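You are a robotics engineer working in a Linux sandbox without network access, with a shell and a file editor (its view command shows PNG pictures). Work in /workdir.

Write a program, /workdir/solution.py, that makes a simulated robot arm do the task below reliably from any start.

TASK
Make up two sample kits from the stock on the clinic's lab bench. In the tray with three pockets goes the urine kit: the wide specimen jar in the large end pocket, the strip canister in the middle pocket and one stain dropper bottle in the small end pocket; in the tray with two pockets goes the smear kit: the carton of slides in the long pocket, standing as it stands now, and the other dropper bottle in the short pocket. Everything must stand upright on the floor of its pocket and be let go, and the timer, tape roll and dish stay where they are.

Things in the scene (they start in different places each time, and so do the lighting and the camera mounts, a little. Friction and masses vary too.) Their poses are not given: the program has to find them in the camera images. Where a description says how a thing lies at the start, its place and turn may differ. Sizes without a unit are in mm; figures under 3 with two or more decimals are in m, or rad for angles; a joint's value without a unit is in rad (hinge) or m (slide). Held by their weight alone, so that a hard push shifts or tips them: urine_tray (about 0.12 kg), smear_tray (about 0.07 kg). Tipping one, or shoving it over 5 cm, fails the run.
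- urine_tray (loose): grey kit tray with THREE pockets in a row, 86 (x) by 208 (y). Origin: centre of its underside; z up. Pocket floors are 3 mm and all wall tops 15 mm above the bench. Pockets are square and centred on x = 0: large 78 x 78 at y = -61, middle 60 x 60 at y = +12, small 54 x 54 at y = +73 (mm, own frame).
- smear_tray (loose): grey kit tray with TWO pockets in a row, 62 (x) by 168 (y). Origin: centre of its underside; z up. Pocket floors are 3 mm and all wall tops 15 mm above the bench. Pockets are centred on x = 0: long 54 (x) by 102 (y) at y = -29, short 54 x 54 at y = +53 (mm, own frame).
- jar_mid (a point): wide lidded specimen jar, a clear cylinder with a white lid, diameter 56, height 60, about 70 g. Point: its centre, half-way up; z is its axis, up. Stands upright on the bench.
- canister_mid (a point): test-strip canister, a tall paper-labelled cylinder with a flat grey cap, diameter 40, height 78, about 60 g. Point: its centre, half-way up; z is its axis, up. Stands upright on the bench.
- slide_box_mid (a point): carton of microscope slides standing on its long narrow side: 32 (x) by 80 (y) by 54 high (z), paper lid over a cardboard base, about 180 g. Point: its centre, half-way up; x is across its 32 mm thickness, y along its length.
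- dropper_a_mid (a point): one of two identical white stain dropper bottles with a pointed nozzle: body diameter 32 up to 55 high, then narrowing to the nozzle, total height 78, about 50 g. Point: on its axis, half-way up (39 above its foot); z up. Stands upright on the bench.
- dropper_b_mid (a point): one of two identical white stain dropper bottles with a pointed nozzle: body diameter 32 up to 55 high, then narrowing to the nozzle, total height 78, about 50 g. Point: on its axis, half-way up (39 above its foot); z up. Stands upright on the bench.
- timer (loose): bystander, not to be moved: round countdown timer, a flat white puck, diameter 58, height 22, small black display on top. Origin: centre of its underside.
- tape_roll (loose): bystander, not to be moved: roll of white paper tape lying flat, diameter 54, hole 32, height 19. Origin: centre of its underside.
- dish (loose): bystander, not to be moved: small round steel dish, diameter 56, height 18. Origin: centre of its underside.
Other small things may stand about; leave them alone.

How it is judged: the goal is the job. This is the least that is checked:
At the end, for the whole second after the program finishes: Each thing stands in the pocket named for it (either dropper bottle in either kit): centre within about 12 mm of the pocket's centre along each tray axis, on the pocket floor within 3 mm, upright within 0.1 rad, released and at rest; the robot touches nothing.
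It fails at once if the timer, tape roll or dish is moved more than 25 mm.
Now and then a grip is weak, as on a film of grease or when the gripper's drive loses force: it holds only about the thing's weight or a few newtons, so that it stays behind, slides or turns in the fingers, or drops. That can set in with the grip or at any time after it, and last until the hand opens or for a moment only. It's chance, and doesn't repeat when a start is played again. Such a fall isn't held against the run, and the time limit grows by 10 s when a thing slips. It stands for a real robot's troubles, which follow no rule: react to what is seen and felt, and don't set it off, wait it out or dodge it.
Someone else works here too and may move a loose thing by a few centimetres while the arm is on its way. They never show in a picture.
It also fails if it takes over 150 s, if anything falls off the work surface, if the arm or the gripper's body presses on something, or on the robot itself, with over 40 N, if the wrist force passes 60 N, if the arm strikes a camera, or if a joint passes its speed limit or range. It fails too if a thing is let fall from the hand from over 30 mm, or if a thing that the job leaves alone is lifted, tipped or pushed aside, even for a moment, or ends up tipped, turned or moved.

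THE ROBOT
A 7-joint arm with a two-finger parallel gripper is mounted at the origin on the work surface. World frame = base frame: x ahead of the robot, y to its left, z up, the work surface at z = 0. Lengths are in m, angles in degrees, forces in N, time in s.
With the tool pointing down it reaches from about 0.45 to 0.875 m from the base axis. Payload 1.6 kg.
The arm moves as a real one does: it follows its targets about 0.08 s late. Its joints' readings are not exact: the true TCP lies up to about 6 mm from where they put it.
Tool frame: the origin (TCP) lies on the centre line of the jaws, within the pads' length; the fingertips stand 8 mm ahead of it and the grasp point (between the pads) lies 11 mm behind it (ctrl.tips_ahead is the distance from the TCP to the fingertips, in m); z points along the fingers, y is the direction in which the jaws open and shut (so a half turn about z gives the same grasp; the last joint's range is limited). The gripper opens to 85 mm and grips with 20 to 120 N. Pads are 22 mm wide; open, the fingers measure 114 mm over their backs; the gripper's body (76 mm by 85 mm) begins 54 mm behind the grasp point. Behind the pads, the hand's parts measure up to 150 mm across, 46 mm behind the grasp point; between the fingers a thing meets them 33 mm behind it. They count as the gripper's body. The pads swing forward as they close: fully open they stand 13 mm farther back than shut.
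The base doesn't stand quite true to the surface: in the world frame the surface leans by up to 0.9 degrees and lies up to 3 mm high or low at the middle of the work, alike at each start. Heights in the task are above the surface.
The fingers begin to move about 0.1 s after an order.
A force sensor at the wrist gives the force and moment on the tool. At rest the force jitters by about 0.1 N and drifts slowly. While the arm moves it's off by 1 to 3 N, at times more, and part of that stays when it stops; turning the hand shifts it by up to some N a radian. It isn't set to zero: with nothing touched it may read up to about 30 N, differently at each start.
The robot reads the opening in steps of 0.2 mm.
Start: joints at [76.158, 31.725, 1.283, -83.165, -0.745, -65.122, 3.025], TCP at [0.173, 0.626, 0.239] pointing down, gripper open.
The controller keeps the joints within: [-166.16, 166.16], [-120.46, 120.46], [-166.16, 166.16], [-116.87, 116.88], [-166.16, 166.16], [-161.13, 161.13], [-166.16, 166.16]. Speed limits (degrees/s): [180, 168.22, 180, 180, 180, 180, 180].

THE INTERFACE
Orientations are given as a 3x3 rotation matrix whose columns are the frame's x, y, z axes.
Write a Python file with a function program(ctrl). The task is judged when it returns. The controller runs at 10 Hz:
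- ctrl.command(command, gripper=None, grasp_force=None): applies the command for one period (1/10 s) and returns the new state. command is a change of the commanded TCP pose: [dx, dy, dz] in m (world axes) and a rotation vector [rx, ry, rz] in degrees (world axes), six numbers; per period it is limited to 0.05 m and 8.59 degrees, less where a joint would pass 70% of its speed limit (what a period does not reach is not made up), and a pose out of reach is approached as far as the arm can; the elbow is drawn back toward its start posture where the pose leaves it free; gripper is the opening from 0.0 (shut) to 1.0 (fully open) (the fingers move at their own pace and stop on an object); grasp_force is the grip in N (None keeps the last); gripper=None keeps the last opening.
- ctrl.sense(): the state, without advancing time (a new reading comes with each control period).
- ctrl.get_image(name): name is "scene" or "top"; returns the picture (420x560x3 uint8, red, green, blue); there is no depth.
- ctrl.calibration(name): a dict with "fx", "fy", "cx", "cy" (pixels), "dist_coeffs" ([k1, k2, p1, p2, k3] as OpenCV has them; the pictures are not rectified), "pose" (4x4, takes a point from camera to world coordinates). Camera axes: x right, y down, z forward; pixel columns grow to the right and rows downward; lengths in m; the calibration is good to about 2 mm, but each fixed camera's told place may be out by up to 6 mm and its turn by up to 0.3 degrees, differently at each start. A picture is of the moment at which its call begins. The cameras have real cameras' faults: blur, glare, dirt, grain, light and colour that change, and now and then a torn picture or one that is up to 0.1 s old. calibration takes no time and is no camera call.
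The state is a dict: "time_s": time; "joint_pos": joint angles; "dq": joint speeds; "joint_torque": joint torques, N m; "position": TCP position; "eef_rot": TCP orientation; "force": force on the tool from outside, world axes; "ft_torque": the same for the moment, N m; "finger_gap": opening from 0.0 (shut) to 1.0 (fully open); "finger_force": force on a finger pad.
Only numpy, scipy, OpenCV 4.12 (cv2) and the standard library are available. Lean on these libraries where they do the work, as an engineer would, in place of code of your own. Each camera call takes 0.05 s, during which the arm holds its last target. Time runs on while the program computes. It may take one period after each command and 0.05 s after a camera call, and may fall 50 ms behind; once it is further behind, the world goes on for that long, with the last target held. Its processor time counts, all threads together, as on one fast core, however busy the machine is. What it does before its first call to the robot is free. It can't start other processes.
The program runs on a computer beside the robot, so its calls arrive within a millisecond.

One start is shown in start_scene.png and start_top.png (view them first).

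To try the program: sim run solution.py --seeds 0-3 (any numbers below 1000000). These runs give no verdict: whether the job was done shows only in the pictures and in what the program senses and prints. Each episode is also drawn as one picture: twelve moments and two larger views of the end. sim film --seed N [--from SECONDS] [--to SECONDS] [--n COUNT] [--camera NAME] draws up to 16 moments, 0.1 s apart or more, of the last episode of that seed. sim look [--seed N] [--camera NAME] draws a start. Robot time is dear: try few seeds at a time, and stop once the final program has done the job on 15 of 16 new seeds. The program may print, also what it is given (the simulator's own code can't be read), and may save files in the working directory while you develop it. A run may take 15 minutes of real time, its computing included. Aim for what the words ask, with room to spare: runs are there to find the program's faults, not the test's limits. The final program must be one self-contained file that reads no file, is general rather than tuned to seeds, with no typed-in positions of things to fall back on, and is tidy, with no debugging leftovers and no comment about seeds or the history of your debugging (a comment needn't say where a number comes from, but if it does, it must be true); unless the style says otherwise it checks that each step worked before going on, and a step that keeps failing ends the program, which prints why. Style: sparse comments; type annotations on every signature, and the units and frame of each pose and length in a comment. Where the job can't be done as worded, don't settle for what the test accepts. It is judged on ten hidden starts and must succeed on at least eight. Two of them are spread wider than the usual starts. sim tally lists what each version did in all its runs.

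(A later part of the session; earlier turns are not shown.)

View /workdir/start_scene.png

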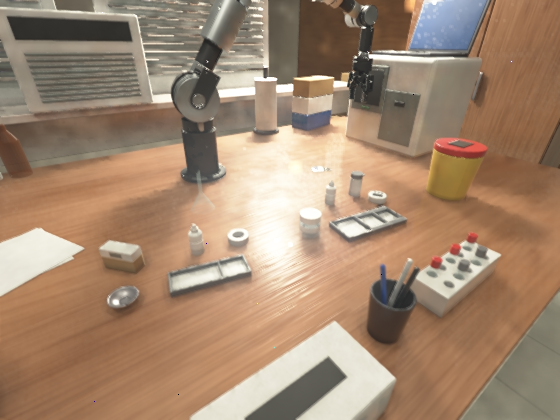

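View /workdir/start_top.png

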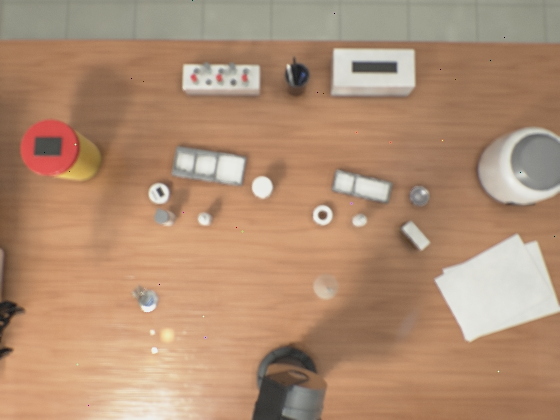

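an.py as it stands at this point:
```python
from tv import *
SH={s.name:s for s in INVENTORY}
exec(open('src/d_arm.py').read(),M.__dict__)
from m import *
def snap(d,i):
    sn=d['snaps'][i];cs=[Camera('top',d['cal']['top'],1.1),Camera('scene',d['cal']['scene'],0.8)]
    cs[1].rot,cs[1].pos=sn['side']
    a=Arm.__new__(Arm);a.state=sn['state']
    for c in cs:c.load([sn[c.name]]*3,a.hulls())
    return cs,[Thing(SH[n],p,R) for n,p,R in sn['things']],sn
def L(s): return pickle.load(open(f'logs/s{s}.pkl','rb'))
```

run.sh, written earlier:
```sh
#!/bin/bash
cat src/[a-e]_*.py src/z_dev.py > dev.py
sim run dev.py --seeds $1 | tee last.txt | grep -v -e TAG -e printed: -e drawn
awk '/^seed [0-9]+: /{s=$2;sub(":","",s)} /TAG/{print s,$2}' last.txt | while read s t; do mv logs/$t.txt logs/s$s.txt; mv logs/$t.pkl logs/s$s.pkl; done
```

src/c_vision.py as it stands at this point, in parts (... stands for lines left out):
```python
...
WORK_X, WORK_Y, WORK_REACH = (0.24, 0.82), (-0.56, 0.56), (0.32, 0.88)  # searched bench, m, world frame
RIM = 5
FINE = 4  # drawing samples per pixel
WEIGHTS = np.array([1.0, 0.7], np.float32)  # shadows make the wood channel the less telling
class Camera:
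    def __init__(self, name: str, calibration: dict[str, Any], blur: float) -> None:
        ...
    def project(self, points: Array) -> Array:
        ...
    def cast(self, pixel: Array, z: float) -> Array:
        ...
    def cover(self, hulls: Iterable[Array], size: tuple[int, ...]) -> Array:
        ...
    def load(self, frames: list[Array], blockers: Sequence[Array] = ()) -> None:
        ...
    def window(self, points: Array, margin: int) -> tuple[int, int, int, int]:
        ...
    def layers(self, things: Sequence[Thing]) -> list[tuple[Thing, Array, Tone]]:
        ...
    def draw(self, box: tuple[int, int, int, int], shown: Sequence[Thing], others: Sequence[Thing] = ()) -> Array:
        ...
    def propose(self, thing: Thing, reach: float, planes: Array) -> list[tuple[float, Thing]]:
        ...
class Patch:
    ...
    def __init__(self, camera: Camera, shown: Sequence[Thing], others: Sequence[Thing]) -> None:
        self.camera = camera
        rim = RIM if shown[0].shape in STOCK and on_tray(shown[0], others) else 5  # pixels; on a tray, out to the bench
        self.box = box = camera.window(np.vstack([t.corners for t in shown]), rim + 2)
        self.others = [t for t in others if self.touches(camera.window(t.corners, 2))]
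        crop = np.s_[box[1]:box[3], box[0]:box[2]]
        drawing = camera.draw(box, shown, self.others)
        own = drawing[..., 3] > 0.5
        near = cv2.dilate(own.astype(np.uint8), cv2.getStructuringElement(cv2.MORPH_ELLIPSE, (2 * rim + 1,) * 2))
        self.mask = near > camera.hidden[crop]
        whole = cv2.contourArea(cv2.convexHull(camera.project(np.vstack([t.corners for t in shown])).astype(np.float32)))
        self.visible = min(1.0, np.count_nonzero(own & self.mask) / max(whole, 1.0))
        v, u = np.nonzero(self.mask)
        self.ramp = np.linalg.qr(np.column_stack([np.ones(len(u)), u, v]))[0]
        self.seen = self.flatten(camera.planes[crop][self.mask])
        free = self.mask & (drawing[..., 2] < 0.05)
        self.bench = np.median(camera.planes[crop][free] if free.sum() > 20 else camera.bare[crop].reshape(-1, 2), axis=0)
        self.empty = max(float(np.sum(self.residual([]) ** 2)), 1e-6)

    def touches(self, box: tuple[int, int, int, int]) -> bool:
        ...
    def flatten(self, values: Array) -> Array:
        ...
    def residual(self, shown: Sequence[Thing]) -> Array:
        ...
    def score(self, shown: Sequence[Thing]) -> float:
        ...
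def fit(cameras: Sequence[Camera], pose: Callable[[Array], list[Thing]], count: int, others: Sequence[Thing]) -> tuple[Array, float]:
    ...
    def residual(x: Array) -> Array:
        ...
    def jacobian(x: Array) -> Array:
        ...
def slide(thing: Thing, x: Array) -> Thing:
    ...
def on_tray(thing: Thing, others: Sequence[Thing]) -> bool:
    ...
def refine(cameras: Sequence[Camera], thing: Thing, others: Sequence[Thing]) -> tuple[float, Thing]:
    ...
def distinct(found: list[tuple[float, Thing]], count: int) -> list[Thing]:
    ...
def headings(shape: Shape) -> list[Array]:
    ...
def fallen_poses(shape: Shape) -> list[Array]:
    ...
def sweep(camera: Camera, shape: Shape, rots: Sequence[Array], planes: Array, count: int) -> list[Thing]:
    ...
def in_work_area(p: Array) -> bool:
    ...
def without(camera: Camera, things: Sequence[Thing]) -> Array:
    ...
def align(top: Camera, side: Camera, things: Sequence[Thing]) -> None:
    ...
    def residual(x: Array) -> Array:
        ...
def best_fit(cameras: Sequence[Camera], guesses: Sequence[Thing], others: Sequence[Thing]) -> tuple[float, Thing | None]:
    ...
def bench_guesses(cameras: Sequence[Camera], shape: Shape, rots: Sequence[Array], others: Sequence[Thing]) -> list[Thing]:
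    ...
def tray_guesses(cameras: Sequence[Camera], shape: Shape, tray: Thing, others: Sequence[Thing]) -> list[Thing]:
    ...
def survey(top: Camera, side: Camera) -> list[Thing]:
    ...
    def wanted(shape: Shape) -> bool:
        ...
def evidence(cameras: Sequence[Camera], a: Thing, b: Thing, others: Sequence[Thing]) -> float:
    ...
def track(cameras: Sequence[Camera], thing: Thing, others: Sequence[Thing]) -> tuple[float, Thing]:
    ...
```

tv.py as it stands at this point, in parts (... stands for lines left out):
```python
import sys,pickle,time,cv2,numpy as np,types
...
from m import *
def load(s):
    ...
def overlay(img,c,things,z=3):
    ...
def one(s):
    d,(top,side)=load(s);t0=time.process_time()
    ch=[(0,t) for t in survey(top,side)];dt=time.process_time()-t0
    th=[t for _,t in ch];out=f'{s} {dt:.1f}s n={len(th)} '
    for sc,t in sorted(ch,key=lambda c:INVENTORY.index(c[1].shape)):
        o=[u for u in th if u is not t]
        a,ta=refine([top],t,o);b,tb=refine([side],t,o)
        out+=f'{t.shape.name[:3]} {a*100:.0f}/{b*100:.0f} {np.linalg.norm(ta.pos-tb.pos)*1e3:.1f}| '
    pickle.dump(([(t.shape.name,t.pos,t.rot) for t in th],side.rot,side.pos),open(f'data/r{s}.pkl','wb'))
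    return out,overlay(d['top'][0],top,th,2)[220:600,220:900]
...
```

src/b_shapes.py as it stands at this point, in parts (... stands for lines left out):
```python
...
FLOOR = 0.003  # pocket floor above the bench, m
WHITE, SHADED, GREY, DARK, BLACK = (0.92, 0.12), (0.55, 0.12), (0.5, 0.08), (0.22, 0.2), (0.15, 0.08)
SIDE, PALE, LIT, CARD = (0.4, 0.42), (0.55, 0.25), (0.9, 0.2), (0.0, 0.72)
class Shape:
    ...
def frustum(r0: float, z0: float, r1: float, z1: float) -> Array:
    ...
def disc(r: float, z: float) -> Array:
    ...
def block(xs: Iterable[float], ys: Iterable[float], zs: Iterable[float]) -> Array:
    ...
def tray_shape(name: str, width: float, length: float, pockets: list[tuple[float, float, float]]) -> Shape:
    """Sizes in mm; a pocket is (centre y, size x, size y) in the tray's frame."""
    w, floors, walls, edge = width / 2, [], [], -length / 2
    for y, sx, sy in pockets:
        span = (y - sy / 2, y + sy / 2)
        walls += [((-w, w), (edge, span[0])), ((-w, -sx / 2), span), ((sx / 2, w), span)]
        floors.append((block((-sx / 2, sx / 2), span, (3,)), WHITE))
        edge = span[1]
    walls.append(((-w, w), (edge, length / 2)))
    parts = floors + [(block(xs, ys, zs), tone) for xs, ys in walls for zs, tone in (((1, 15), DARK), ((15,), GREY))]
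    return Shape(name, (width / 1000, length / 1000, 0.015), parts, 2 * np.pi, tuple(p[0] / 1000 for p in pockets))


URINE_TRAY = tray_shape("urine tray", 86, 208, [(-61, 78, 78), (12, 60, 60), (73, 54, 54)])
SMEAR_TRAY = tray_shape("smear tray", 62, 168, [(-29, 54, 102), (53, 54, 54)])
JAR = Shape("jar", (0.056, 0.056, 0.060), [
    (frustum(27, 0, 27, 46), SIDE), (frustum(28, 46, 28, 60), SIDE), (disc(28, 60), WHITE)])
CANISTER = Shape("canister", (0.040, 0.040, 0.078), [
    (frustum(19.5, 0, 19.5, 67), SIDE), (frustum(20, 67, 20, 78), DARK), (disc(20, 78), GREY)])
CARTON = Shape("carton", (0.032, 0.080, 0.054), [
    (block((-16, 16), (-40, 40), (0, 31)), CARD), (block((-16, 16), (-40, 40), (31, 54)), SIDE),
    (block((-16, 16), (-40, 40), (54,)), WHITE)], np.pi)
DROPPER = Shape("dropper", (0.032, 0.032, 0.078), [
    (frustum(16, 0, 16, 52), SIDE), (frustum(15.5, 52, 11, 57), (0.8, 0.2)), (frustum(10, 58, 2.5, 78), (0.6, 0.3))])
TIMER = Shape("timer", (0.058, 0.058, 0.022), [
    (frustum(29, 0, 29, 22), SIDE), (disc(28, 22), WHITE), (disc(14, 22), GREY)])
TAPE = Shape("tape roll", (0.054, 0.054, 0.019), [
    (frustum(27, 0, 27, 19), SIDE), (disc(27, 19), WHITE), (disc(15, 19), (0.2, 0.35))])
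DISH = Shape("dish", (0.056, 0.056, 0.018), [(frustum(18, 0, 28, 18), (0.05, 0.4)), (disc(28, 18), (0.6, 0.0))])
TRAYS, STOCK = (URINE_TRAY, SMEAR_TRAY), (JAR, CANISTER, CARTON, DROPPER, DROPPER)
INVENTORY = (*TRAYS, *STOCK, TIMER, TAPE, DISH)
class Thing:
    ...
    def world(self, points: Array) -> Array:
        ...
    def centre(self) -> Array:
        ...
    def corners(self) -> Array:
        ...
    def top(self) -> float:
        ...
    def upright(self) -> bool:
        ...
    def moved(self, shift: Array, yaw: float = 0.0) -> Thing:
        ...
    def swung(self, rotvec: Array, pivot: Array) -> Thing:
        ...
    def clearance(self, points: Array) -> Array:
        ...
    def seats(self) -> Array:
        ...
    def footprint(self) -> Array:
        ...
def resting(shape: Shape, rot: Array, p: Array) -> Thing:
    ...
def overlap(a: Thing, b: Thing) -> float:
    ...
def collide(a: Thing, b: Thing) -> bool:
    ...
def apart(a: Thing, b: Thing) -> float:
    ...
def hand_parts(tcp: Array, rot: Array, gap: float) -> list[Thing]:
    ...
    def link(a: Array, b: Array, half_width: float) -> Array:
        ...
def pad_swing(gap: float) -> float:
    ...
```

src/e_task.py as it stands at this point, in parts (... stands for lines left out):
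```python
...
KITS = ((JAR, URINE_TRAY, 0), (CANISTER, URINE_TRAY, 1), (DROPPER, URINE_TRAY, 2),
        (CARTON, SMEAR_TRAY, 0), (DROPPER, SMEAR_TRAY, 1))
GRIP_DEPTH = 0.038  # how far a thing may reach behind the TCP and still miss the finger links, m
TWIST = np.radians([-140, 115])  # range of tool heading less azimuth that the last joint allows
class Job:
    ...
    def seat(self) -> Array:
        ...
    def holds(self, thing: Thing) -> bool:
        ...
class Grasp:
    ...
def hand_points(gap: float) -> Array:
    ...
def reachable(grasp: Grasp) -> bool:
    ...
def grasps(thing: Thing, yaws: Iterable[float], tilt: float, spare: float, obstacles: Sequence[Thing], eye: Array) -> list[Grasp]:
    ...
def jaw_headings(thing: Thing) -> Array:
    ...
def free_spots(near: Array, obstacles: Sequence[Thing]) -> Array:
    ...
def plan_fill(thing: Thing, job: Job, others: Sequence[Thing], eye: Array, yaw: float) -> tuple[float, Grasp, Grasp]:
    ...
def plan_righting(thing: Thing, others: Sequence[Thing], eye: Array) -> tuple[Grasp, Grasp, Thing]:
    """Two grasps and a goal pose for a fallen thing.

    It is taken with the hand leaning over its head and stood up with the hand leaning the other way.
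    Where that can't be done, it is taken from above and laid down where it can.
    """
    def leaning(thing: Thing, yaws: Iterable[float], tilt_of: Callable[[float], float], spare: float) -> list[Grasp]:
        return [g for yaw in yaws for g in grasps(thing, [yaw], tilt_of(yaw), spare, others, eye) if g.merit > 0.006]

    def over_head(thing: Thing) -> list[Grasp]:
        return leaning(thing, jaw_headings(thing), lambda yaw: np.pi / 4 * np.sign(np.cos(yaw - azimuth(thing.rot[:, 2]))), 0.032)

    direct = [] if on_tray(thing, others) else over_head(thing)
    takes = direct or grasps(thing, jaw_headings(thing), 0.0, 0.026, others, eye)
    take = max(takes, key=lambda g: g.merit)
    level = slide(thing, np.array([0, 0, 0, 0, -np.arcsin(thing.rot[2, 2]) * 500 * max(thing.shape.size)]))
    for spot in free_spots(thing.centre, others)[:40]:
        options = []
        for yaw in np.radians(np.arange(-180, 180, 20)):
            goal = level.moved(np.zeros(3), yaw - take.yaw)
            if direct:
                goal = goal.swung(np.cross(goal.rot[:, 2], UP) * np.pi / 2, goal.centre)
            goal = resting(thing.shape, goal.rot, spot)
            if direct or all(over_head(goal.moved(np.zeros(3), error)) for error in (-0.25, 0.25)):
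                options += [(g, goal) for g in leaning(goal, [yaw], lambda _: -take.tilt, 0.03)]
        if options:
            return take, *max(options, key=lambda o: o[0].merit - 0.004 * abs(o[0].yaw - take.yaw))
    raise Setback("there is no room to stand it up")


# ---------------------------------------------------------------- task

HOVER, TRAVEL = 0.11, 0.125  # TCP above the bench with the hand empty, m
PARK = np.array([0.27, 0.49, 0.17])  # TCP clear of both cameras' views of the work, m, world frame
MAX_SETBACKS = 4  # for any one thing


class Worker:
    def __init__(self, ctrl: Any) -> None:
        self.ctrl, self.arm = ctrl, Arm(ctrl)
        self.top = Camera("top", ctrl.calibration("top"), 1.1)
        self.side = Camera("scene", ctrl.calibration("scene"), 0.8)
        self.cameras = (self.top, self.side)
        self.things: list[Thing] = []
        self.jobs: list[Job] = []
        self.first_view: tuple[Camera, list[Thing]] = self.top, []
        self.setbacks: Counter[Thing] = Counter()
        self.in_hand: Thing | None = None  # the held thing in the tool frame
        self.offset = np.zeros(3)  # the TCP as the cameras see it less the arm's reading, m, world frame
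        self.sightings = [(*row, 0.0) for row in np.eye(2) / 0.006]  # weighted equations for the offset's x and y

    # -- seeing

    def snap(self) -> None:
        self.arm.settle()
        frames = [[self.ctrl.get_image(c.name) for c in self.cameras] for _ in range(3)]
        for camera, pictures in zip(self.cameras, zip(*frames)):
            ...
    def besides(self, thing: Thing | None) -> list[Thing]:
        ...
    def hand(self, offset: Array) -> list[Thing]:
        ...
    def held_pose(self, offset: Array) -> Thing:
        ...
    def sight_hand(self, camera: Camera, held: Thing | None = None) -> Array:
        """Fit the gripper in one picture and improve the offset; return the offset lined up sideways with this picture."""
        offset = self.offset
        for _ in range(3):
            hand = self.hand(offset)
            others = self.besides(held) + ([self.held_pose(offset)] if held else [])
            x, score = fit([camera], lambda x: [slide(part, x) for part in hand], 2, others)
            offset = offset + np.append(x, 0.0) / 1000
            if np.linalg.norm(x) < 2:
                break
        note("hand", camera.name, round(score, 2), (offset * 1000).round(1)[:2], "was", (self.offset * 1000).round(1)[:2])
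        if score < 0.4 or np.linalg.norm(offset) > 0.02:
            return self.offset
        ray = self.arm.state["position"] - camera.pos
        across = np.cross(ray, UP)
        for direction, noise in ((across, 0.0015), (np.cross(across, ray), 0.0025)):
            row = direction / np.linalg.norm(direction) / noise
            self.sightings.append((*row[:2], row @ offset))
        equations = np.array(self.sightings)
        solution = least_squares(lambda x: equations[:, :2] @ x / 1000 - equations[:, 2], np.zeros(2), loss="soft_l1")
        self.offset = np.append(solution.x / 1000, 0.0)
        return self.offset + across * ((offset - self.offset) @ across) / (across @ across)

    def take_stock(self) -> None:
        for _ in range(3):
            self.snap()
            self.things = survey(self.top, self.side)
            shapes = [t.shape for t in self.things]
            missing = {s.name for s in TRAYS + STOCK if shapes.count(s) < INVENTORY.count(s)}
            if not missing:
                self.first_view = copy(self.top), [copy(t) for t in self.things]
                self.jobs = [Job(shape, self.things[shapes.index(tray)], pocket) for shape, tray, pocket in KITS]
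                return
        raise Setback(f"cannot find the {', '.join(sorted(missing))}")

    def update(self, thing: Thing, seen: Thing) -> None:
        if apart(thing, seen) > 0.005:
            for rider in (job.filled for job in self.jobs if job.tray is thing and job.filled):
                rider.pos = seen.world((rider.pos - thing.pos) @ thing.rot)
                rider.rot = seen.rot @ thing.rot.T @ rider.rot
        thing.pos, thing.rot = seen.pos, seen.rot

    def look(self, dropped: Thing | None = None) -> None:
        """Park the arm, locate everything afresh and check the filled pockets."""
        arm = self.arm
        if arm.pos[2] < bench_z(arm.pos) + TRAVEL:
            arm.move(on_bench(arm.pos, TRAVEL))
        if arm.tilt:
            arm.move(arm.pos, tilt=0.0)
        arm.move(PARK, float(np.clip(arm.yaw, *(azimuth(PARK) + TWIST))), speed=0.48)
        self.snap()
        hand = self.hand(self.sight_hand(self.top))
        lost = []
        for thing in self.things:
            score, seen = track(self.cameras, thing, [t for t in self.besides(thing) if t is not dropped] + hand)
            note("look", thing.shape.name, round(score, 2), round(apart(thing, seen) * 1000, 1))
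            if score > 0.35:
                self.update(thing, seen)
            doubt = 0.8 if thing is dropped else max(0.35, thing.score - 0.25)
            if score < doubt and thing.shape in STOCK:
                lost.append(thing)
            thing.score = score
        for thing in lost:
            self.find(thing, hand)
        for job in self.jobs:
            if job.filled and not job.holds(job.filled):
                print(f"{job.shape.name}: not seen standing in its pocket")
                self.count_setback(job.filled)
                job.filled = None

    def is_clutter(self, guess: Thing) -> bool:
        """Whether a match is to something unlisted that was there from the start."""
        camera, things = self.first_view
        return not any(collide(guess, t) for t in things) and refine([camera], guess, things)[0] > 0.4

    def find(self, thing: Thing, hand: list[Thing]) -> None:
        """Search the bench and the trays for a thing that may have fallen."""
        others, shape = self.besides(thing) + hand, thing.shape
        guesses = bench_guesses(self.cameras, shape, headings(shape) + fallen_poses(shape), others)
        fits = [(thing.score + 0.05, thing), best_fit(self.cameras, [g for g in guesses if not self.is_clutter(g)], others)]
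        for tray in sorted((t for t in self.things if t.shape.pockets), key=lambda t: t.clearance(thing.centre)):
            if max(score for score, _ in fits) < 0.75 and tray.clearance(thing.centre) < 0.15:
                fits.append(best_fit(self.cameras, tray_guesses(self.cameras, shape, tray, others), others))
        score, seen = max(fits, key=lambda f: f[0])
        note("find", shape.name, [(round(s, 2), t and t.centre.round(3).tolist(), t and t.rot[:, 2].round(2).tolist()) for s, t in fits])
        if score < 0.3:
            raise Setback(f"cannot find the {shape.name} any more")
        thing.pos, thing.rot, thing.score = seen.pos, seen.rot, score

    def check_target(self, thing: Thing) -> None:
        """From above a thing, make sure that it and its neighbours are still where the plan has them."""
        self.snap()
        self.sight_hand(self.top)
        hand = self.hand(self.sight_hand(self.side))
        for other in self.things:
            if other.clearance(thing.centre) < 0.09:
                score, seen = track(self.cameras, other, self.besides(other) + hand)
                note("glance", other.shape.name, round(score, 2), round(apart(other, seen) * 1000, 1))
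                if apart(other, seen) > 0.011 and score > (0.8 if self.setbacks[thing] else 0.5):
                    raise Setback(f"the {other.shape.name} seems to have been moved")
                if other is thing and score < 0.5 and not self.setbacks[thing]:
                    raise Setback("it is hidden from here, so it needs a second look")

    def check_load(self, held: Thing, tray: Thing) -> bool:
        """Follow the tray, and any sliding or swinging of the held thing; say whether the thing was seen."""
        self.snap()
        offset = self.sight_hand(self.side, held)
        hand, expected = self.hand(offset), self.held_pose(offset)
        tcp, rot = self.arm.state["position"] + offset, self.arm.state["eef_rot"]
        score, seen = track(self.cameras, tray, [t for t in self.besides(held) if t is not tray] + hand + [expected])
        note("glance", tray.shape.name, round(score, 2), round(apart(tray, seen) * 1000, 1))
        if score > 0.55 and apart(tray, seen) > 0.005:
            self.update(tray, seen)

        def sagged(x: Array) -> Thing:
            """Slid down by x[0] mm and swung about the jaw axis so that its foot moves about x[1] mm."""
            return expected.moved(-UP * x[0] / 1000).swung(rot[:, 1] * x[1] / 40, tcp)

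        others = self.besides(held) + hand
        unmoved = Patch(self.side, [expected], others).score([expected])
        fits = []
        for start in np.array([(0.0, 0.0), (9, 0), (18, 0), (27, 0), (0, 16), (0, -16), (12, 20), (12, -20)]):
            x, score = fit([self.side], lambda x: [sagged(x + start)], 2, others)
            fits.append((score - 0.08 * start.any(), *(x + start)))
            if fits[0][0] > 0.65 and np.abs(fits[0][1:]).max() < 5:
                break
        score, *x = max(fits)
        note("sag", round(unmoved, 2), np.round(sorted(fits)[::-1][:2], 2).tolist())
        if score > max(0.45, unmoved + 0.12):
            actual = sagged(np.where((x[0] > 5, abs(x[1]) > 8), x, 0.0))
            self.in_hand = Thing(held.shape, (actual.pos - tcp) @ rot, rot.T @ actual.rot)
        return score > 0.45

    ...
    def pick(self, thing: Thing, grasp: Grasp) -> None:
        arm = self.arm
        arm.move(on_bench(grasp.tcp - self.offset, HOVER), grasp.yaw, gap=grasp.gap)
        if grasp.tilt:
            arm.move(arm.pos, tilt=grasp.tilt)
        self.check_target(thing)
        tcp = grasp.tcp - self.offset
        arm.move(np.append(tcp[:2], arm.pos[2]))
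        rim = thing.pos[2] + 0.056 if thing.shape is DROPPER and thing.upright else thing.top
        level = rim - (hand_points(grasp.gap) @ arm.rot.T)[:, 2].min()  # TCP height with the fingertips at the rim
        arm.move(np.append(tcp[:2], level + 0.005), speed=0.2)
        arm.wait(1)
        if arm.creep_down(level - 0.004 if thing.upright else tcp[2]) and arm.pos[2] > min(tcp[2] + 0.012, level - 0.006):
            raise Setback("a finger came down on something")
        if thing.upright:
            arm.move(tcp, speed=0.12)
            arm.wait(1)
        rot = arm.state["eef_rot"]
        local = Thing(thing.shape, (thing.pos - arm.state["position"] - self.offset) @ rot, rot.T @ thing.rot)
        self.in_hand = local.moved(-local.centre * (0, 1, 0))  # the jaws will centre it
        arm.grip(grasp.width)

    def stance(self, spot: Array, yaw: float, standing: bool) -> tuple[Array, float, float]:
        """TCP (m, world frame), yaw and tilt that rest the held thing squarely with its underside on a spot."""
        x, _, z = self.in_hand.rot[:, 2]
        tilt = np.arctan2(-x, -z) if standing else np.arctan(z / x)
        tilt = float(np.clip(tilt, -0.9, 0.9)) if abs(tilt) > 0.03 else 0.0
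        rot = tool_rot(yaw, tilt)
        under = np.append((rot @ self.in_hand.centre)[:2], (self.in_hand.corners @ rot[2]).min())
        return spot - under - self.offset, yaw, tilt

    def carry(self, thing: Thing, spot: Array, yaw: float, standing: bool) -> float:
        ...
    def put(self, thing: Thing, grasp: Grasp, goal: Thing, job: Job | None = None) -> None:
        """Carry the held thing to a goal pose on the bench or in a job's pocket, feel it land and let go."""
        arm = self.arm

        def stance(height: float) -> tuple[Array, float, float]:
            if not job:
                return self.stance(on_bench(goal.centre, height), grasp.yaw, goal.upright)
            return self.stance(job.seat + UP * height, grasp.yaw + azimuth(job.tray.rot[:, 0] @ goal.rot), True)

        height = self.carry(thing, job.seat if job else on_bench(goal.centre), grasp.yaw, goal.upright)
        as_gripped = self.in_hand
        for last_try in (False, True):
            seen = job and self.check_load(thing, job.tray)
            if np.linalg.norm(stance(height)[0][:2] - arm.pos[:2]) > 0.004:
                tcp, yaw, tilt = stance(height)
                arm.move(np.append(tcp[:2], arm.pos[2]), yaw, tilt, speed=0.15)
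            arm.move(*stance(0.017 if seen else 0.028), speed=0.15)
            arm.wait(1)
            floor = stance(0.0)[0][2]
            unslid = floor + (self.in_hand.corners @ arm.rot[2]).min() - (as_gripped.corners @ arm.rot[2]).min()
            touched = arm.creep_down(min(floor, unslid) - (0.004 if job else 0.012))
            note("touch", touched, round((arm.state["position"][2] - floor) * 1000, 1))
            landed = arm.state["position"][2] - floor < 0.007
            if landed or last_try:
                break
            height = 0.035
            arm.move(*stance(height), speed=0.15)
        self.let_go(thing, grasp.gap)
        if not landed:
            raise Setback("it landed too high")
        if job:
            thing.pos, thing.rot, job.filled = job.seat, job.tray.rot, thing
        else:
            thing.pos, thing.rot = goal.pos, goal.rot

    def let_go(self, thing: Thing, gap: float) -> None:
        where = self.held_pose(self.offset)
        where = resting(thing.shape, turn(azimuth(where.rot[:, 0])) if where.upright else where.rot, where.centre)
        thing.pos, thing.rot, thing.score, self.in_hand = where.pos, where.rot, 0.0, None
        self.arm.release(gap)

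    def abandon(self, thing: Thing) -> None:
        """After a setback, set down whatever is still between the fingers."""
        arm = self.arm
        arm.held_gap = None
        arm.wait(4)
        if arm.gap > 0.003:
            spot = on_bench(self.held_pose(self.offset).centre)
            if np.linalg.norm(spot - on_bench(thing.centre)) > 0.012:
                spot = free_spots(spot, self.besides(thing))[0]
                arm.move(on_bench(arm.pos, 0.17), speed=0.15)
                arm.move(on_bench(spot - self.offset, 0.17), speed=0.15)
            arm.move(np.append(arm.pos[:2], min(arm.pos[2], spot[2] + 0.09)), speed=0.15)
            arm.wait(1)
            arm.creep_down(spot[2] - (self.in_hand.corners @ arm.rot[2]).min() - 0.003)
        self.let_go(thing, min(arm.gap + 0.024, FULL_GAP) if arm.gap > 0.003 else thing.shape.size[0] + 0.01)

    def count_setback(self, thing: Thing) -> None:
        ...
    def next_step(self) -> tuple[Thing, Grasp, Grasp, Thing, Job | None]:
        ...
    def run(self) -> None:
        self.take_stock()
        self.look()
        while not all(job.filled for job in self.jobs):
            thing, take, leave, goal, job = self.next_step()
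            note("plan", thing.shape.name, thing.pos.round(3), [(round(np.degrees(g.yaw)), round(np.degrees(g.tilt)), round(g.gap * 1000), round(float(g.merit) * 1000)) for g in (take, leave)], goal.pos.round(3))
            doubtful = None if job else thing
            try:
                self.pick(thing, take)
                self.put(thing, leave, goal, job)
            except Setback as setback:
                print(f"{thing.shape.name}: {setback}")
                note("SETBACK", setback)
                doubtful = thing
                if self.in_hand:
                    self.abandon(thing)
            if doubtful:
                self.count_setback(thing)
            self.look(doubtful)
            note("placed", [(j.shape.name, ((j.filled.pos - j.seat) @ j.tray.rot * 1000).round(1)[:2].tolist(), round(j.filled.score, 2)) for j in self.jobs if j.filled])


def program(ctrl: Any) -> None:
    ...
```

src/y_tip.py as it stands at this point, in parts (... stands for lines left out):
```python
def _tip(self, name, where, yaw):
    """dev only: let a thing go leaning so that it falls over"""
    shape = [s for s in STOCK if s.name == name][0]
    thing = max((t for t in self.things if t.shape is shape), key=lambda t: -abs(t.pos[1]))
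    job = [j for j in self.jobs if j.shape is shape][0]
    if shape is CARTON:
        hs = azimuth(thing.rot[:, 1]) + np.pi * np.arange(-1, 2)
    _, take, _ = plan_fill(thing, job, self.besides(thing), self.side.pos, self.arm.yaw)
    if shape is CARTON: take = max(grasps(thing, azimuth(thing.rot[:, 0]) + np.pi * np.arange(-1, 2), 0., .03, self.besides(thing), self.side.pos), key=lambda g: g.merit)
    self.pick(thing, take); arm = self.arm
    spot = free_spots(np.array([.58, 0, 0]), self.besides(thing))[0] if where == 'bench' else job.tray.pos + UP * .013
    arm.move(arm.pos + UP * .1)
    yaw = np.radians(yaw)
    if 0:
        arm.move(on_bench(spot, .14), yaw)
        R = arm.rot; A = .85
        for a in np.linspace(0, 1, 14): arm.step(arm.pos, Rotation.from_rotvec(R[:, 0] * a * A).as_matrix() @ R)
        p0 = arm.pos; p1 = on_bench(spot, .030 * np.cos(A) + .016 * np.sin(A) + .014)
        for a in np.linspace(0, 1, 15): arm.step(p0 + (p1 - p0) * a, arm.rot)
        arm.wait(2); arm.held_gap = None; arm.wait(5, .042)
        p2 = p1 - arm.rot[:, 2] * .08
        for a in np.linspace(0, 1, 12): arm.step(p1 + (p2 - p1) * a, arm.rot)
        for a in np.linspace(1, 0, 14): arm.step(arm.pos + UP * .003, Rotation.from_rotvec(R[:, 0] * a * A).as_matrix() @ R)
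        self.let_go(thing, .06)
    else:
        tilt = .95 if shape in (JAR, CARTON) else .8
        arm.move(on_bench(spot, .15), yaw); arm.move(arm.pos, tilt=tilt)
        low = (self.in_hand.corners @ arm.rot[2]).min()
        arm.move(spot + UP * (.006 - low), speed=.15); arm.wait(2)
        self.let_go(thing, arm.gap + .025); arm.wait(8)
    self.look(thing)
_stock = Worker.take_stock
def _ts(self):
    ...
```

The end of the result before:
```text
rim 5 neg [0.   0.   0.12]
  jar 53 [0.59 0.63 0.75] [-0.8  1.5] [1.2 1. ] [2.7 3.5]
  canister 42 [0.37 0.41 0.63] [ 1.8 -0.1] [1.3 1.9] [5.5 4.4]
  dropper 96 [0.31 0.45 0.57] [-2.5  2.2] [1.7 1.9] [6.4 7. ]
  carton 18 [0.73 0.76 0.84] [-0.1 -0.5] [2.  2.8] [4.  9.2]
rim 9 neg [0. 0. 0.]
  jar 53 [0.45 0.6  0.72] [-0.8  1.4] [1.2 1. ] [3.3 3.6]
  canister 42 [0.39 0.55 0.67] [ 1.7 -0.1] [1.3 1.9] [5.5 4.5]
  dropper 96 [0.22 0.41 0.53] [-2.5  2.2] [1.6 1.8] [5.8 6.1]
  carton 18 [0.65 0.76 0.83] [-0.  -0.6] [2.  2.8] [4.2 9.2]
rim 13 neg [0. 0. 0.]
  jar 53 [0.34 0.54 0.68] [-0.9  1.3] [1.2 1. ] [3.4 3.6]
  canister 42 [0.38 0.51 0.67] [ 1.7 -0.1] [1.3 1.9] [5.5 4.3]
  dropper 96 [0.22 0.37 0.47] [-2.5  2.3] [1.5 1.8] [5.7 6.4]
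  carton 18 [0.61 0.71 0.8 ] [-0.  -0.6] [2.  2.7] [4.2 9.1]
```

```bash
cd /workdir; export OMP_NUM_THREADS=1 OPENBLAS_NUM_THREADS=1
python3 - <<'E'
p='src/c_vision.py';s=open(p).read()
s=s.replace("RIM = 5\n","").replace("        rim = RIM if shown[0].shape in STOCK and on_tray(shown[0], others) else 5  # pixels; on a tray, out to the bench\n","").replace("rim + 2)","7)").replace("(2 * rim + 1,) * 2","(11, 11)")
open(p,'w').write(s)
E
python3 tv.py 0 24 > /dev/null
cat > t11.py <<'E'
from an import *
D=[]
for s in range(24):
    d,cs=load(s);r,cs[1].rot,cs[1].pos=pickle.load(open(f'data/r{s}.pkl','rb'));D.append((cs,[Thing(SH[n],p,R) for n,p,R in r]))
def ev(a):
    name,parts,tag=a;sh=SH[name]
    if parts: sh.parts[:]=[(p,{'S':M.SIDE}.get(t,t) if isinstance(t,str) else t) for p,t in parts]
    o=[]
    for cs,th in D:
        for t in th:
            if t.shape is sh:
                ot=[u for u in th if u is not t];a,ta=refine(cs[:1],refine(cs[:1],t,ot)[1],ot);b,tb=refine(cs[1:],refine(cs[1:],t,ot)[1],ot)
                v=(t.pos-cs[1].pos)[:2];v/=np.linalg.norm(v);e=(tb.pos-ta.pos)[:2]*1e3
                if b>.7:o.append((a,b,e@v,e[0]*v[1]-e[1]*v[0]))
    o=np.array(o);return f'{name} {tag} n{len(o)} {o.mean(0).round(3)} {o[:,2:].std(0).round(1)}'
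J=[(n,None,'') for n in('jar','canister','carton','dropper')]
for h in(52,54,55):
  for r,z in((11,5),(9,3)):
    for rb in (16,15.5):
      J.append(('dropper',[(frustum(rb,0,rb,h),'S'),(frustum(rb-.5,h,r,h+z),(.8,.2)),(frustum(r-1,h+z+1,2.5,78),(.6,.3))],(h,r,z,rb)))
for h in(65,69):
  for g in ((.5,.08),(.42,.05),(.6,.08)):
    J.append(('canister',[(frustum(19.5,0,19.5,h),'S'),(frustum(20,h,20,78),DARK),(disc(20,78),g)],(h,g)))
from multiprocessing import Pool
print('\n'.join(Pool(4,maxtasksperchild=1).map(ev,J,1)))
E
python3 t11.py
```

```text
jar  n24 [ 0.964  0.9   -1.237 -0.268] [1.  0.6]
canister  n21 [ 0.946  0.872 -2.27  -0.012] [1.3 0.7]
carton  n24 [0.969 0.894 0.085 0.193] [2.1 0.8]
dropper  n38 [0.951 0.893 2.45  0.172] [1.1 0.8]
dropper (52, 11, 5, 16) n38 [0.951 0.893 2.45  0.172] [1.1 0.8]
dropper (52, 11, 5, 15.5) n38 [0.948 0.888 2.342 0.152] [1.1 0.9]
dropper (52, 9, 3, 16) n38 [0.95  0.876 3.319 0.169] [1.2 0.8]
dropper (52, 9, 3, 15.5) n38 [0.946 0.87  3.192 0.147] [1.3 0.8]
dropper (54, 11, 5, 16) n38 [0.951 0.895 0.46  0.142] [1.1 0.8]
dropper (54, 11, 5, 15.5) n38 [0.949 0.892 0.326 0.144] [1.2 0.8]
dropper (54, 9, 3, 16) n38 [0.95  0.881 1.127 0.143] [1.2 0.8]
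dropper (54, 9, 3, 15.5) n38 [0.947 0.878 1.042 0.141] [1.2 0.8]
dropper (55, 11, 5, 16) n38 [ 0.951  0.893 -0.61   0.12 ] [1.2 0.8]
dropper (55, 11, 5, 15.5) n38 [ 0.949  0.891 -0.679  0.123] [1.2 0.8]
dropper (55, 9, 3, 16) n38 [0.95  0.88  0.085 0.139] [1.2 0.8]
dropper (55, 9, 3, 15.5) n38 [0.947 0.878 0.1   0.12 ] [1.2 0.8]
canister (65, (0.5, 0.08)) n21 [ 0.946  0.875 -2.065  0.012] [1.3 0.7]
canister (65, (0.42, 0.05)) n19 [ 0.941  0.875 -1.969  0.013] [1.4 0.7]
canister (65, (0.6, 0.08)) n21 [ 0.945  0.884 -2.092  0.05 ] [1.2 0.7]
canister (69, (0.5, 0.08)) n21 [ 0.947  0.869 -2.542  0.003] [1.3 0.7]
canister (69, (0.42, 0.05)) n19 [ 0.941  0.868 -2.449  0.005] [1.4 0.7]
canister (69, (0.6, 0.08)) n22 [ 9.460e-01  8.730e-01 -2.504e+00  1.000e-03] [1.2 0.7]
```

```bash
cd /workdir; export OMP_NUM_THREADS=1 OPENBLAS_NUM_THREADS=1
python3 - <<'E'
p='src/b_shapes.py';s=open(p).read()
s=s.replace("(frustum(16, 0, 16, 52), SIDE), (frustum(15.5, 52, 11, 57), (0.8, 0.2)), (frustum(10, 58, 2.5, 78), (0.6, 0.3))","(frustum(16, 0, 16, 54.5), SIDE), (frustum(15.5, 54.5, 11, 59.5), (0.8, 0.2)), (frustum(10, 60, 2.5, 78), (0.6, 0.3))")
s=s.replace("(frustum(19.5, 0, 19.5, 67), SIDE), (frustum(20, 67, 20, 78), DARK), (disc(20, 78), GREY)","(frustum(19.5, 0, 19.5, 65), SIDE), (frustum(20, 65, 20, 77), DARK), (disc(20, 77), GREY)")
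open(p,'w').write(s)

p='src/c_vision.py';s=open(p).read()
s+='''class HandEye:
    """Where the cameras see the TCP less where the arm reads it: a small shift, turn and stretch over the bench."""

    def __init__(self) -> None:
        self.terms = np.zeros(4)  # shift in x and y, then turn and stretch at 1 m from the middle of the work; mm
        self.rows, self.values = list(np.diag([1 / 6, 1 / 6, 1 / 3.5, 1 / 3.5])), [0.0] * 4

    @staticmethod
    def basis(p: Array) -> Array:
        x, y = p[0] - np.mean(WORK_X), p[1]
        return np.array([[1, 0, -y, x], [0, 1, x, y], [0, 0, 0, 0]]) / 1000

    def at(self, p: Array) -> Array:
        """The offset near a point; m, world frame."""
        return self.basis(p) @ self.terms

    def add(self, p: Array, offset: Array, eye: Array) -> None:
        """Take in a sighting from `eye`, which tells nothing along its line of sight."""
        across = np.cross(p - eye, UP)
        for direction, noise in ((across, 0.001), (np.cross(across, p - eye), 0.002)):
            weighted = direction / np.linalg.norm(direction) / noise
            self.rows.append(weighted @ self.basis(p))
            self.values.append(weighted @ offset)
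        self.terms = least_squares(lambda x: np.array(self.rows) @ x - self.values, self.terms, loss="soft_l1", f_scale=1.5).x


'''
open(p,'w').write(s)

p='src/e_task.py';s=open(p).read()
a=s.index("        self.offset = np.zeros(3)");b=s.index("    # -- seeing")
s=s[:a]+'''        self.hand_eye = HandEye()

    @property
    def offset(self) -> Array:
        return self.hand_eye.at(self.arm.pos)

    def for_arm(self, p: Array) -> Array:
        """The arm's coordinates for a point that the cameras see at p; m, world frame."""
        return p - self.hand_eye.at(p)

'''+s[b:]
a=s.index("        if score < 0.4 or np.linalg.norm(offset)");b=s.index("    def take_stock")
s=s[:a]+'''        if score < 0.4 or np.linalg.norm(offset) > 0.025:
            return self.offset
        self.hand_eye.add(self.arm.pos, offset, camera.pos)
        across = np.cross(self.arm.pos - camera.pos, UP)
        return self.offset + across * ((offset - self.offset) @ across) / (across @ across)

'''+s[b:]
s=s.replace("on_bench(grasp.tcp - self.offset, HOVER)","on_bench(self.for_arm(grasp.tcp), HOVER)").replace("tcp = grasp.tcp - self.offset","tcp = self.for_arm(grasp.tcp)").replace("return spot - under - self.offset, yaw","return self.for_arm(spot - under), yaw").replace("on_bench(spot - self.offset, 0.17)","on_bench(self.for_arm(spot), 0.17)")
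s=s.replace("< 0.0095","< 0.0115")
a=s.index("            if score > 0.35:\n                self.update");b=s.index("        for thing in lost:")
s=s[:a]+'''            if score > 0.35:
                self.update(thing, seen)
            if thing.shape in STOCK and score < (0.8 if thing is dropped else max(0.2, 0.6 * thing.score)):
                lost.append(thing)
            thing.score = score
'''+s[b:]
a=s.index("    def is_clutter");b=s.index("    def check_target")
s=s[:a]+'''    def is_clutter(self, guess: Thing) -> bool:
        """Whether a match is to something unlisted that has been there from the start."""
        first, things = self.first_view
        spot = self.top.cover([guess.corners], self.top.hidden.shape) > 0
        then, now = ((c.planes - c.bare)[spot, 0].sum() for c in (first, self.top))
        return then > 0.6 * now and all(overlap(guess, t) < 0.1 for t in things)

    def find(self, thing: Thing, hand: list[Thing]) -> None:
        """Search the bench and the trays for a thing that may have fallen."""
        others, shape = self.besides(thing) + hand, thing.shape
        guesses = bench_guesses(self.cameras, shape, headings(shape) + fallen_poses(shape), others)
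        fits = [(thing.score + 0.05, thing), best_fit(self.cameras, [g for g in guesses if not self.is_clutter(g)], others)]
        for tray in (t for t in self.things if t.shape.pockets):
            if max(score for score, _ in fits) < 0.7 and tray.clearance(thing.centre) < 0.1:
                fits.append(best_fit(self.cameras, tray_guesses(self.cameras, shape, tray, others), others))
        note("find", shape.name, [(round(s, 2), t and t.centre.round(3).tolist(), t and t.rot[:, 2].round(2).tolist()) for s, t in fits])
        score, seen = max((f for f in fits if f[1] is thing or f[0] > 0.45), key=lambda f: f[0])
        if score < 0.2:
            raise Setback(f"cannot find the {shape.name} any more")
        if seen is not thing:
            thing.pos, thing.rot, thing.score = seen.pos, seen.rot, score

'''+s[b:]
s=s.replace('''                note("SETBACK", setback)
                doubtful = thing
                if self.in_hand:
                    self.abandon(thing)
            if doubtful:
                self.count_setback(thing)
            self.look(doubtful)
''','''                note("SETBACK", setback)
                if self.in_hand:
                    self.abandon(thing)
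                self.count_setback(thing)
            else:
                if not job:
                    self.count_setback(thing)
            self.look(self.disturbed)
''')
open(p,'w').write(s)
E
grep -n "doubtful\|disturbed" src/e_task.py; grep -v -e timer -e tape -e dish logs/s29.txt | awk '$1>33 && $1<47' | cut -c1-150; grep -e glance -e SETB logs/s30.txt | head -20; grep -h sag logs/s{24..31}.txt | cut -c1-50 | paste - - -
```

```text
433:            doubtful = None if job else thing
446:            self.look(self.disturbed)
  33.9 hand top 0.84 [-3.2  2.1] was [-1.2  3.5]
  33.9 look urine tray 0.86 0.3
  33.9 look smear tray 0.92 0.3
  34.2 look jar 0.81 2.6
  34.2 look carton 0.94 0.0
  34.3 look canister 0.85 0.2
  34.5 look dropper 0.41 0.0
  34.5 look dropper 0.92 0.0
  34.5 placed [('jar', [-1.1, 2.1], 0.81), ('dropper', [-6.1, 3.2], 0.41)]
  34.6 plan canister [0.361 0.267 0.007] [(-80, 0, 72, 28), (-80, 0, 56, 20)] [0.706 0.055 0.006]
  36.2 hand top 0.86 [-2.5  5.7] was [-1.6  3.4]
  36.2 hand scene 0.59 [-6.8  4.6] was [-1.9  3.6]
  36.4 glance canister 0.81 1.4
  39.4 SETBACK it slipped in the fingers
  39.8 release 0.0 0.0
  42.3 hand top 0.85 [-1.5 -0.1] was [-2.1  3.4]
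  42.3 look urine tray 0.86 0.0
  42.4 look smear tray 0.93 0.0
  42.6 look jar 0.81 0.0
  42.6 look carton 0.93 0.0
  42.6 look canister 0.85 1.7
  42.8 look dropper 0.41 0.3
  42.8 look dropper 0.88 0.1
  42.8 placed [('jar', [-1.1, 2.1], 0.81), ('dropper', [-6.4, 3.3], 0.41)]
  42.9 plan canister [0.363 0.266 0.007] [(-80, 0, 72, 28), (-80, 0, 56, 20)] [0.706 0.055 0.006]
  44.5 hand top 0.85 [-2.   5.8] was [-2.   3.2]
  44.5 hand scene 0.58 [-5.3  3.6] was [-2.   3.4]
  44.7 glance canister 0.82 1.1
   7.7 glance jar 0.72 2.6
   7.8 glance canister 0.64 0.6
  13.2 glance urine tray 0.9 0.8
  21.6 glance dish 0.84 0.0
  21.6 glance dropper 0.45 3.4
  21.6 SETBACK it is hidden from here, so it needs a second look
  31.9 glance dish 0.85 0.0
  31.9 glance dropper 0.37 3.7
  32.0 glance canister 0.3 10.8
  37.0 glance smear tray 0.93 0.5
  46.3 glance canister 0.35 8.2
  46.3 SETBACK it is hidden from here, so it needs a second look
  56.0 glance canister 0.32 12.0
  61.0 glance urine tray 0.86 0.0
  70.0 glance carton 0.9 0.7
  74.9 glance smear tray 0.87 0.5
  86.3 glance dropper 0.91 4.7
  93.8 glance urine tray 0.85 1.0
  14.5 sag 0.65 [[0.76, 3.27, -1.92]]	  28.0 sag 0.85 [[0.85, 0.46, -1.33]]	  40.8 sag 0.63 [[0.71, 2.78, 0.28]]
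  55.5 sag 0.57 [[0.59, 1.4, -1.67], [0.53, 2.46, 	  70.3 sag 0.78 [[0.8, 1.72, -1.29]]	  13.8 sag 0.39 [[0.48, 2.07, 5.66], [0.41, 1.13, 
  28.8 sag 0.48 [[0.48, -0.75, -2.38], [0.34, 2.21	  12.3 sag 0.72 [[0.78, 2.86, 1.94]]	  25.2 sag 0.68 [[0.75, 2.86, 0.55]]
  39.4 sag 0.74 [[0.74, 0.72, -0.67]]	  52.9 sag 0.83 [[0.83, 0.38, -0.31]]	  68.3 sag 0.79 [[0.83, 1.72, 0.64]]
  19.6 sag 0.42 [[0.53, 4.12, -0.18], [0.49, 4.58,	  35.3 sag 0.76 [[0.77, 0.7, -1.3]]	  50.8 sag 0.56 [[0.61, 3.39, -0.47], [0.6, 4.84, 
  68.8 sag 0.63 [[0.64, -0.02, 2.25], [0.55, 1.31,	  83.1 sag 0.65 [[0.71, 2.48, 0.49]]	  13.8 sag 0.58 [[0.59, -0.72, -1.21], [0.53, -0.7
  28.9 sag 0.67 [[0.74, 2.83, -4.44]]	  42.5 sag 0.65 [[0.72, 3.42, -0.95]]	 118.6 sag 0.0 [[0.1, 7.21, -18.5], [0.08, 3.8, -1
 122.5 sag 0.07 [[0.25, 13.54, -17.32], [0.23, -3.	  14.3 sag 0.66 [[0.66, -1.03, 0.92]]	  28.0 sag 0.63 [[0.69, 2.58, 0.76]]
  51.2 sag 0.63 [[0.68, 1.57, -3.6]]	  70.4 sag 0.52 [[0.54, 1.66, -0.92], [0.53, 1.49,	  86.6 sag 0.62 [[0.77, 3.46, -1.28]]
  13.2 sag 0.75 [[0.8, 2.37, 0.3]]	  37.5 sag 0.62 [[0.64, 0.87, -1.36], [0.64, 0.92,	  61.0 sag 0.71 [[0.78, 3.19, 2.76]]
  75.5 sag 0.26 [[0.77, 11.41, 1.85], [0.71, 11.86	  94.0 sag 0.56 [[0.61, 3.46, -1.43], [0.59, 3.13,	  29.2 sag 0.83 [[0.83, 0.55, 0.95]]
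  44.8 sag 0.57 [[0.62, 2.38, 2.01], [0.62, 2.47, 	  60.0 sag 0.48 [[0.62, 5.41, 0.77], [0.53, 5.62, 	  75.0 sag 0.61 [[0.77, 4.57, -0.37]]
  91.0 sag 0.56 [[0.65, 4.03, 1.57], [0.63, 4.68,
```

```bash
cd /workdir; export OMP_NUM_THREADS=1 OPENBLAS_NUM_THREADS=1
python3 - <<'E'
p='src/e_task.py';s=open(p).read()
a=s.index("            doubtful = None if job");b=s.index('            note("placed"')
s=s[:a]+'''            try:
                self.pick(thing, take)
                self.put(thing, leave, goal, job)
            except Setback as setback:
                print(f"{thing.shape.name}: {setback}")
                note("SETBACK", setback)
                if self.in_hand:
                    self.abandon(thing)
            if not (job and job.filled):
                self.count_setback(thing)
            self.look()
'''+s[b:]
s=s.replace('''    def look(self, dropped: Thing | None = None) -> None:
        """Park the arm, locate everything afresh and check the filled pockets."""
        arm = self.arm
''','''    def look(self) -> None:
        """Park the arm, locate everything afresh and check the filled pockets."""
        arm, dropped, self.unsettled = self.arm, self.unsettled, None
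''').replace('''        self.hand_eye = HandEye()
''','''        self.unsettled: Thing | None = None  # let go outside its pocket, so it may have tipped or rolled
        self.hand_eye = HandEye()
''').replace("thing.pos, thing.rot, job.filled = job.seat, job.tray.rot, thing","thing.pos, thing.rot, job.filled, self.unsettled = job.seat, job.tray.rot, thing, None")
s=s.replace("thing.pos, thing.rot, thing.score, self.in_hand = where.pos, where.rot, 0.0, None","thing.pos, thing.rot, thing.score = where.pos, where.rot, 0.0\n        self.in_hand, self.unsettled = None, thing")
s=s.replace("x[0] > 5, abs","x[0] > 6, abs").replace("- floor < 0.007","- floor < 0.008").replace("MAX_SETBACKS = 4","MAX_SETBACKS = 5")
open(p,'w').write(s)
E
sed -i 's/self.look(thing)/self.look()/' src/y_tip.py
python3 tv.py 0 24 | awk '{print $3}' | sort | uniq -c
cat > sum.sh <<'E'
for s in "$@"; do echo "s$s $(grep touch logs/s$s.txt | awk '{printf "%s%s ", substr($3,1,1),$4}') $(grep placed logs/s$s.txt | tail -1 | tr -d "'(),")"; grep -e find logs/s$s.txt | cut -c1-220; done
E
./run.sh 25; ./run.sh 28; ./run.sh 32-37; bash sum.sh 25 28 {32..37}
```

```text
     24 n=10
seed 25: ran (87.61 s, 14.61 s of it while the program computed)
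  peaks (forces smoothed over 0.04 s; joint_speed as a share of its limit): {'wrist_N': 26.17, 'joint_speed': 0.45}
    Both kits are made up.
1 run
seed 28: ran (83.51 s, 9.91 s of it while the program computed)
  peaks (forces smoothed over 0.04 s; joint_speed as a share of its limit): {'wrist_N': 21.16, 'joint_speed': 0.28}
    Both kits are made up.
1 run
seed 32: ran (91.24 s, 12.14 s of it while the program computed)
  peaks (forces smoothed over 0.04 s; joint_speed as a share of its limit): {'wrist_N': 27.68, 'joint_speed': 0.43}
    jar: it slipped in the fingers
    Both kits are made up.
seed 33: ran (87.28 s, 8.97 s of it while the program computed)
  peaks (forces smoothed over 0.04 s; joint_speed as a share of its limit): {'wrist_N': 22.57, 'joint_speed': 0.29}; upsets: ['jar was moved 18 mm at 6.1 s']
    Both kits are made up.
seed 34: ran (80.99 s, 10.19 s of it while the program computed)
  peaks (forces smoothed over 0.04 s; joint_speed as a share of its limit): {'wrist_N': 27.79, 'joint_speed': 0.45}
    Both kits are made up.
seed 35: ran (85.56 s, 12.66 s of it while the program computed)
  peaks (forces smoothed over 0.04 s; joint_speed as a share of its limit): {'wrist_N': 23.23, 'joint_speed': 0.48}; upsets: ['jar was moved 22 mm at 4.9 s']
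    Both kits are made up.
seed 36: ran (83.51 s, 11.41 s of it while the program computed)
  peaks (forces smoothed over 0.04 s; joint_speed as a share of its limit): {'wrist_N': 19.92, 'joint_speed': 0.48}
    Both kits are made up.
seed 37: ran (97.56 s, 10.56 s of it while the program computed)
  peaks (forces smoothed over 0.04 s; joint_speed as a share of its limit): {'wrist_N': 26.3, 'joint_speed': 0.52}
    jar: the grip is weak
    Both kits are made up.
6 run
s25 T1.9 T1.1 T1.2 T2.1 T1.2    86.3 placed [jar [-0.6 5.1] 0.74 canister [1.2 0.7] 0.54 dropper [-1.9 2.1] 0.63 carton [2.7 6.1] 0.56 dropper [0.7 -0.0] 0.3]
s28 T2.0 T-0.2 T1.5 T1.9 F-3.3    82.2 placed [jar [0.6 1.9] 0.86 canister [2.1 -1.9] 0.4 dropper [-0.6 -0.0] 0.6 carton [1.2 -1.6] 0.87 dropper [-3.3 4.7] 0.39]
s32 F-3.2 T2.4 T2.2 T2.0 T2.4    89.9 placed [jar [0.7 2.2] 0.65 canister [3.7 2.1] 0.45 dropper [-2.5 2.3] 0.63 carton [-0.8 3.8] 0.89 dropper [-1.4 2.7] 0.5]
s33 T2.4 T2.1 T1.5 T1.1 T1.8    85.9 placed [jar [-0.8 1.6] 0.78 canister [2.1 0.4] 0.62 dropper [-1.9 1.6] 0.43 carton [0.1 1.6] 0.87 dropper [-0.5 0.3] 0.62]
s34 T1.7 T0.1 T2.6 T0.9 T2.1    79.7 placed [jar [-1.1 0.7] 0.74 canister [1.0 0.8] 0.72 dropper [-2.3 3.8] 0.59 carton [0.2 2.8] 0.82 dropper [-1.7 2.1] 0.43]
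s35 T1.8 T1.7 T1.7 T1.6 T2.0    84.3 placed [jar [-2.5 3.7] 0.73 canister [0.0 -0.0] 0.31 dropper [-4.6 3.8] 0.6 carton [0.1 -0.7] 0.84 dropper [-1.8 3.0] 0.53]
s36 T1.8 T2.7 T1.7 T1.1 T1.5    82.2 placed [jar [-0.7 1.8] 0.79 canister [0.2 0.7] 0.73 dropper [-2.4 3.0] 0.72 carton [0.9 3.0] 0.87 dropper [-1.8 3.4] 0.44]
s37 T2.0 T1.5 T1.8 T1.5 T1.7    96.3 placed [jar [0.2 2.8] 0.77 canister [-1.6 1.9] 0.54 dropper [-2.0 5.2] 0.59 carton [0.1 -2.7] 0.84 dropper [-2.7 1.7] 0.46]
```

```bash
cd /workdir; (cat src/[a-e]_*.py; cat <<'E'
_put=Worker.put; _n=[0]; _cl=Worker.check_load
def _p(self,thing,grasp,goal,job=None):
    _n[0]+=1
    if _n[0] in (1,4,5):
        s=job.tray.moved(np.array([.02,-.022,0])*(-1)**_n[0],.15); self.update(job.tray,s); note('FAKE tray belief shifted')
    _put(self,thing,grasp,goal,job)
def _c(self,held,tray):
    if _n[0]==2: raise Setback('FAKE')
    return _cl(self,held,tray)
Worker.put=_p; Worker.check_load=_c
E
cat src/z_dev.py) > inj.py; sim run inj.py --seeds 38 > last.txt; cat last.txt; t=$(awk '/TAG/{print $2}' last.txt); grep -v -e ' look ' -e ' hand ' logs/$t.txt | cut -c1-200
```

```text
seed 38: ran (117.87 s, 16.27 s of it while the program computed)
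  peaks (forces smoothed over 0.04 s; joint_speed as a share of its limit): {'wrist_N': 27.45, 'joint_speed': 0.65}; upsets: ['jar was moved 34 mm at 24.6 s']
  printed:
    TAG 16d92925
    dropper: it is hidden from here, so it needs a second look
    jar: the jar seems to have been moved
    dropper: FAKE
    Both kits are made up.
seed 38 drawn, picture: /workdir/pics/film_73_38.png
1 run
   6.0 plan dropper [0.359 0.258 0.007] [(120, 0, 64, 29), (120, 0, 48, 21)] [0.612 0.236 0.007]
   7.7 glance dropper 0.32 1.5
   7.7 SETBACK it is hidden from here, so it needs a second look
  10.0 placed []
  10.2 plan dropper [0.359 0.258 0.007] [(120, 0, 64, 29), (120, 0, 48, 21)] [0.612 0.236 0.007]
  12.0 glance dropper 0.38 1.6
  14.4 FAKE tray belief shifted
  17.2 glance urine tray 0.9 43.9
  17.2 sag 0.69 [[0.7, 0.71, 1.49]]
  19.6 touch True 2.5
  19.6 release 25.7 30.9
  23.0 placed [('dropper', [-2.1, 3.5], 0.58)]
  23.1 plan jar [ 0.557 -0.086  0.004] [(100, 0, 85, 28), (100, 0, 72, 21)] [0.622 0.103 0.007]
  26.2 glance jar 0.91 33.8
  26.2 SETBACK the jar seems to have been moved
  29.8 placed [('dropper', [-2.3, 3.6], 0.6)]
  29.9 plan dropper [0.444 0.013 0.005] [(110, 0, 64, 28), (110, 0, 48, 21)] [ 0.697 -0.027  0.006]
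  32.4 glance dropper 0.7 2.5
  36.7 SETBACK FAKE
  45.2 release 27.1 30.9
  49.1 placed [('dropper', [-2.3, 3.6], 0.6)]
  49.2 plan dropper [ 0.5   -0.023  0.005] [(110, 0, 64, 28), (110, 0, 48, 21)] [ 0.697 -0.027  0.006]
  51.9 glance urine tray 0.87 0.4
  51.9 glance jar 0.91 1.1
  52.0 glance dropper 0.74 0.9
  56.7 glance smear tray 0.93 0.2
  57.1 sag 0.54 [[0.56, 5.52, 7.46], [0.55, 0.4, 0.21]]
  59.4 touch True 1.9
  59.4 release 26.1 30.9
  63.9 placed [('dropper', [-2.3, 3.8], 0.63), ('dropper', [-2.1, 5.4], 0.41)]
  64.0 plan jar [ 0.562 -0.12   0.004] [(100, 0, 85, 28), (100, 0, 72, 21)] [0.622 0.102 0.007]
  67.0 glance jar 0.92 0.5
  67.0 glance timer 0.9 0.5
  69.4 FAKE tray belief shifted
  72.6 glance urine tray 0.79 43.0
  72.9 sag 0.44 [[0.56, 4.02, -2.01], [0.45, -0.07, -16.18]]
  75.7 touch True 2.0
  75.7 release 28.4 55.2
  80.2 placed [('jar', [1.9, -2.2], 0.8), ('dropper', [-2.5, 4.1], 0.62), ('dropper', [-2.0, 5.2], 0.41)]
  80.2 plan canister [ 0.387 -0.231  0.005] [(-70, 0, 72, 28), (-70, 0, 56, 21)] [0.616 0.175 0.007]
  84.0 glance timer 0.9 0.6
  84.0 glance canister 0.87 0.7
  86.5 FAKE tray belief shifted
  91.4 glance urine tray 0.73 44.2
  91.4 sag 0.7 [[0.77, 3.2, 1.28]]
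  94.3 touch True 1.8
  94.3 release 27.3 39.3
  98.6 placed [('jar', [1.7, -1.9], 0.83), ('canister', [3.0, 0.5], 0.48), ('dropper', [-2.4, 3.0], 0.61), ('dropper', [-2.0, 5.2], 0.41)]
  98.6 plan carton [ 0.498 -0.291  0.004] [(-95, 0, 64, 26), (-90, 0, 48, 20)] [ 0.697 -0.109  0.006]
 102.3 glance carton 0.88 0.7
 107.6 glance smear tray 0.86 0.4
 108.2 sag 0.47 [[0.62, 4.83, -0.6], [0.56, 5.17, -0.56]]
 110.6 touch True 2.0
 110.6 release 26.7 31.3
 116.5 placed [('jar', [2.0, -2.2], 0.82), ('canister', [3.0, 0.5], 0.49), ('dropper', [-2.4, 3.0], 0.63), ('carton', [0.6, 0.8], 0.87), ('dropper', [-1.7, 4.7], 0.41)]
```

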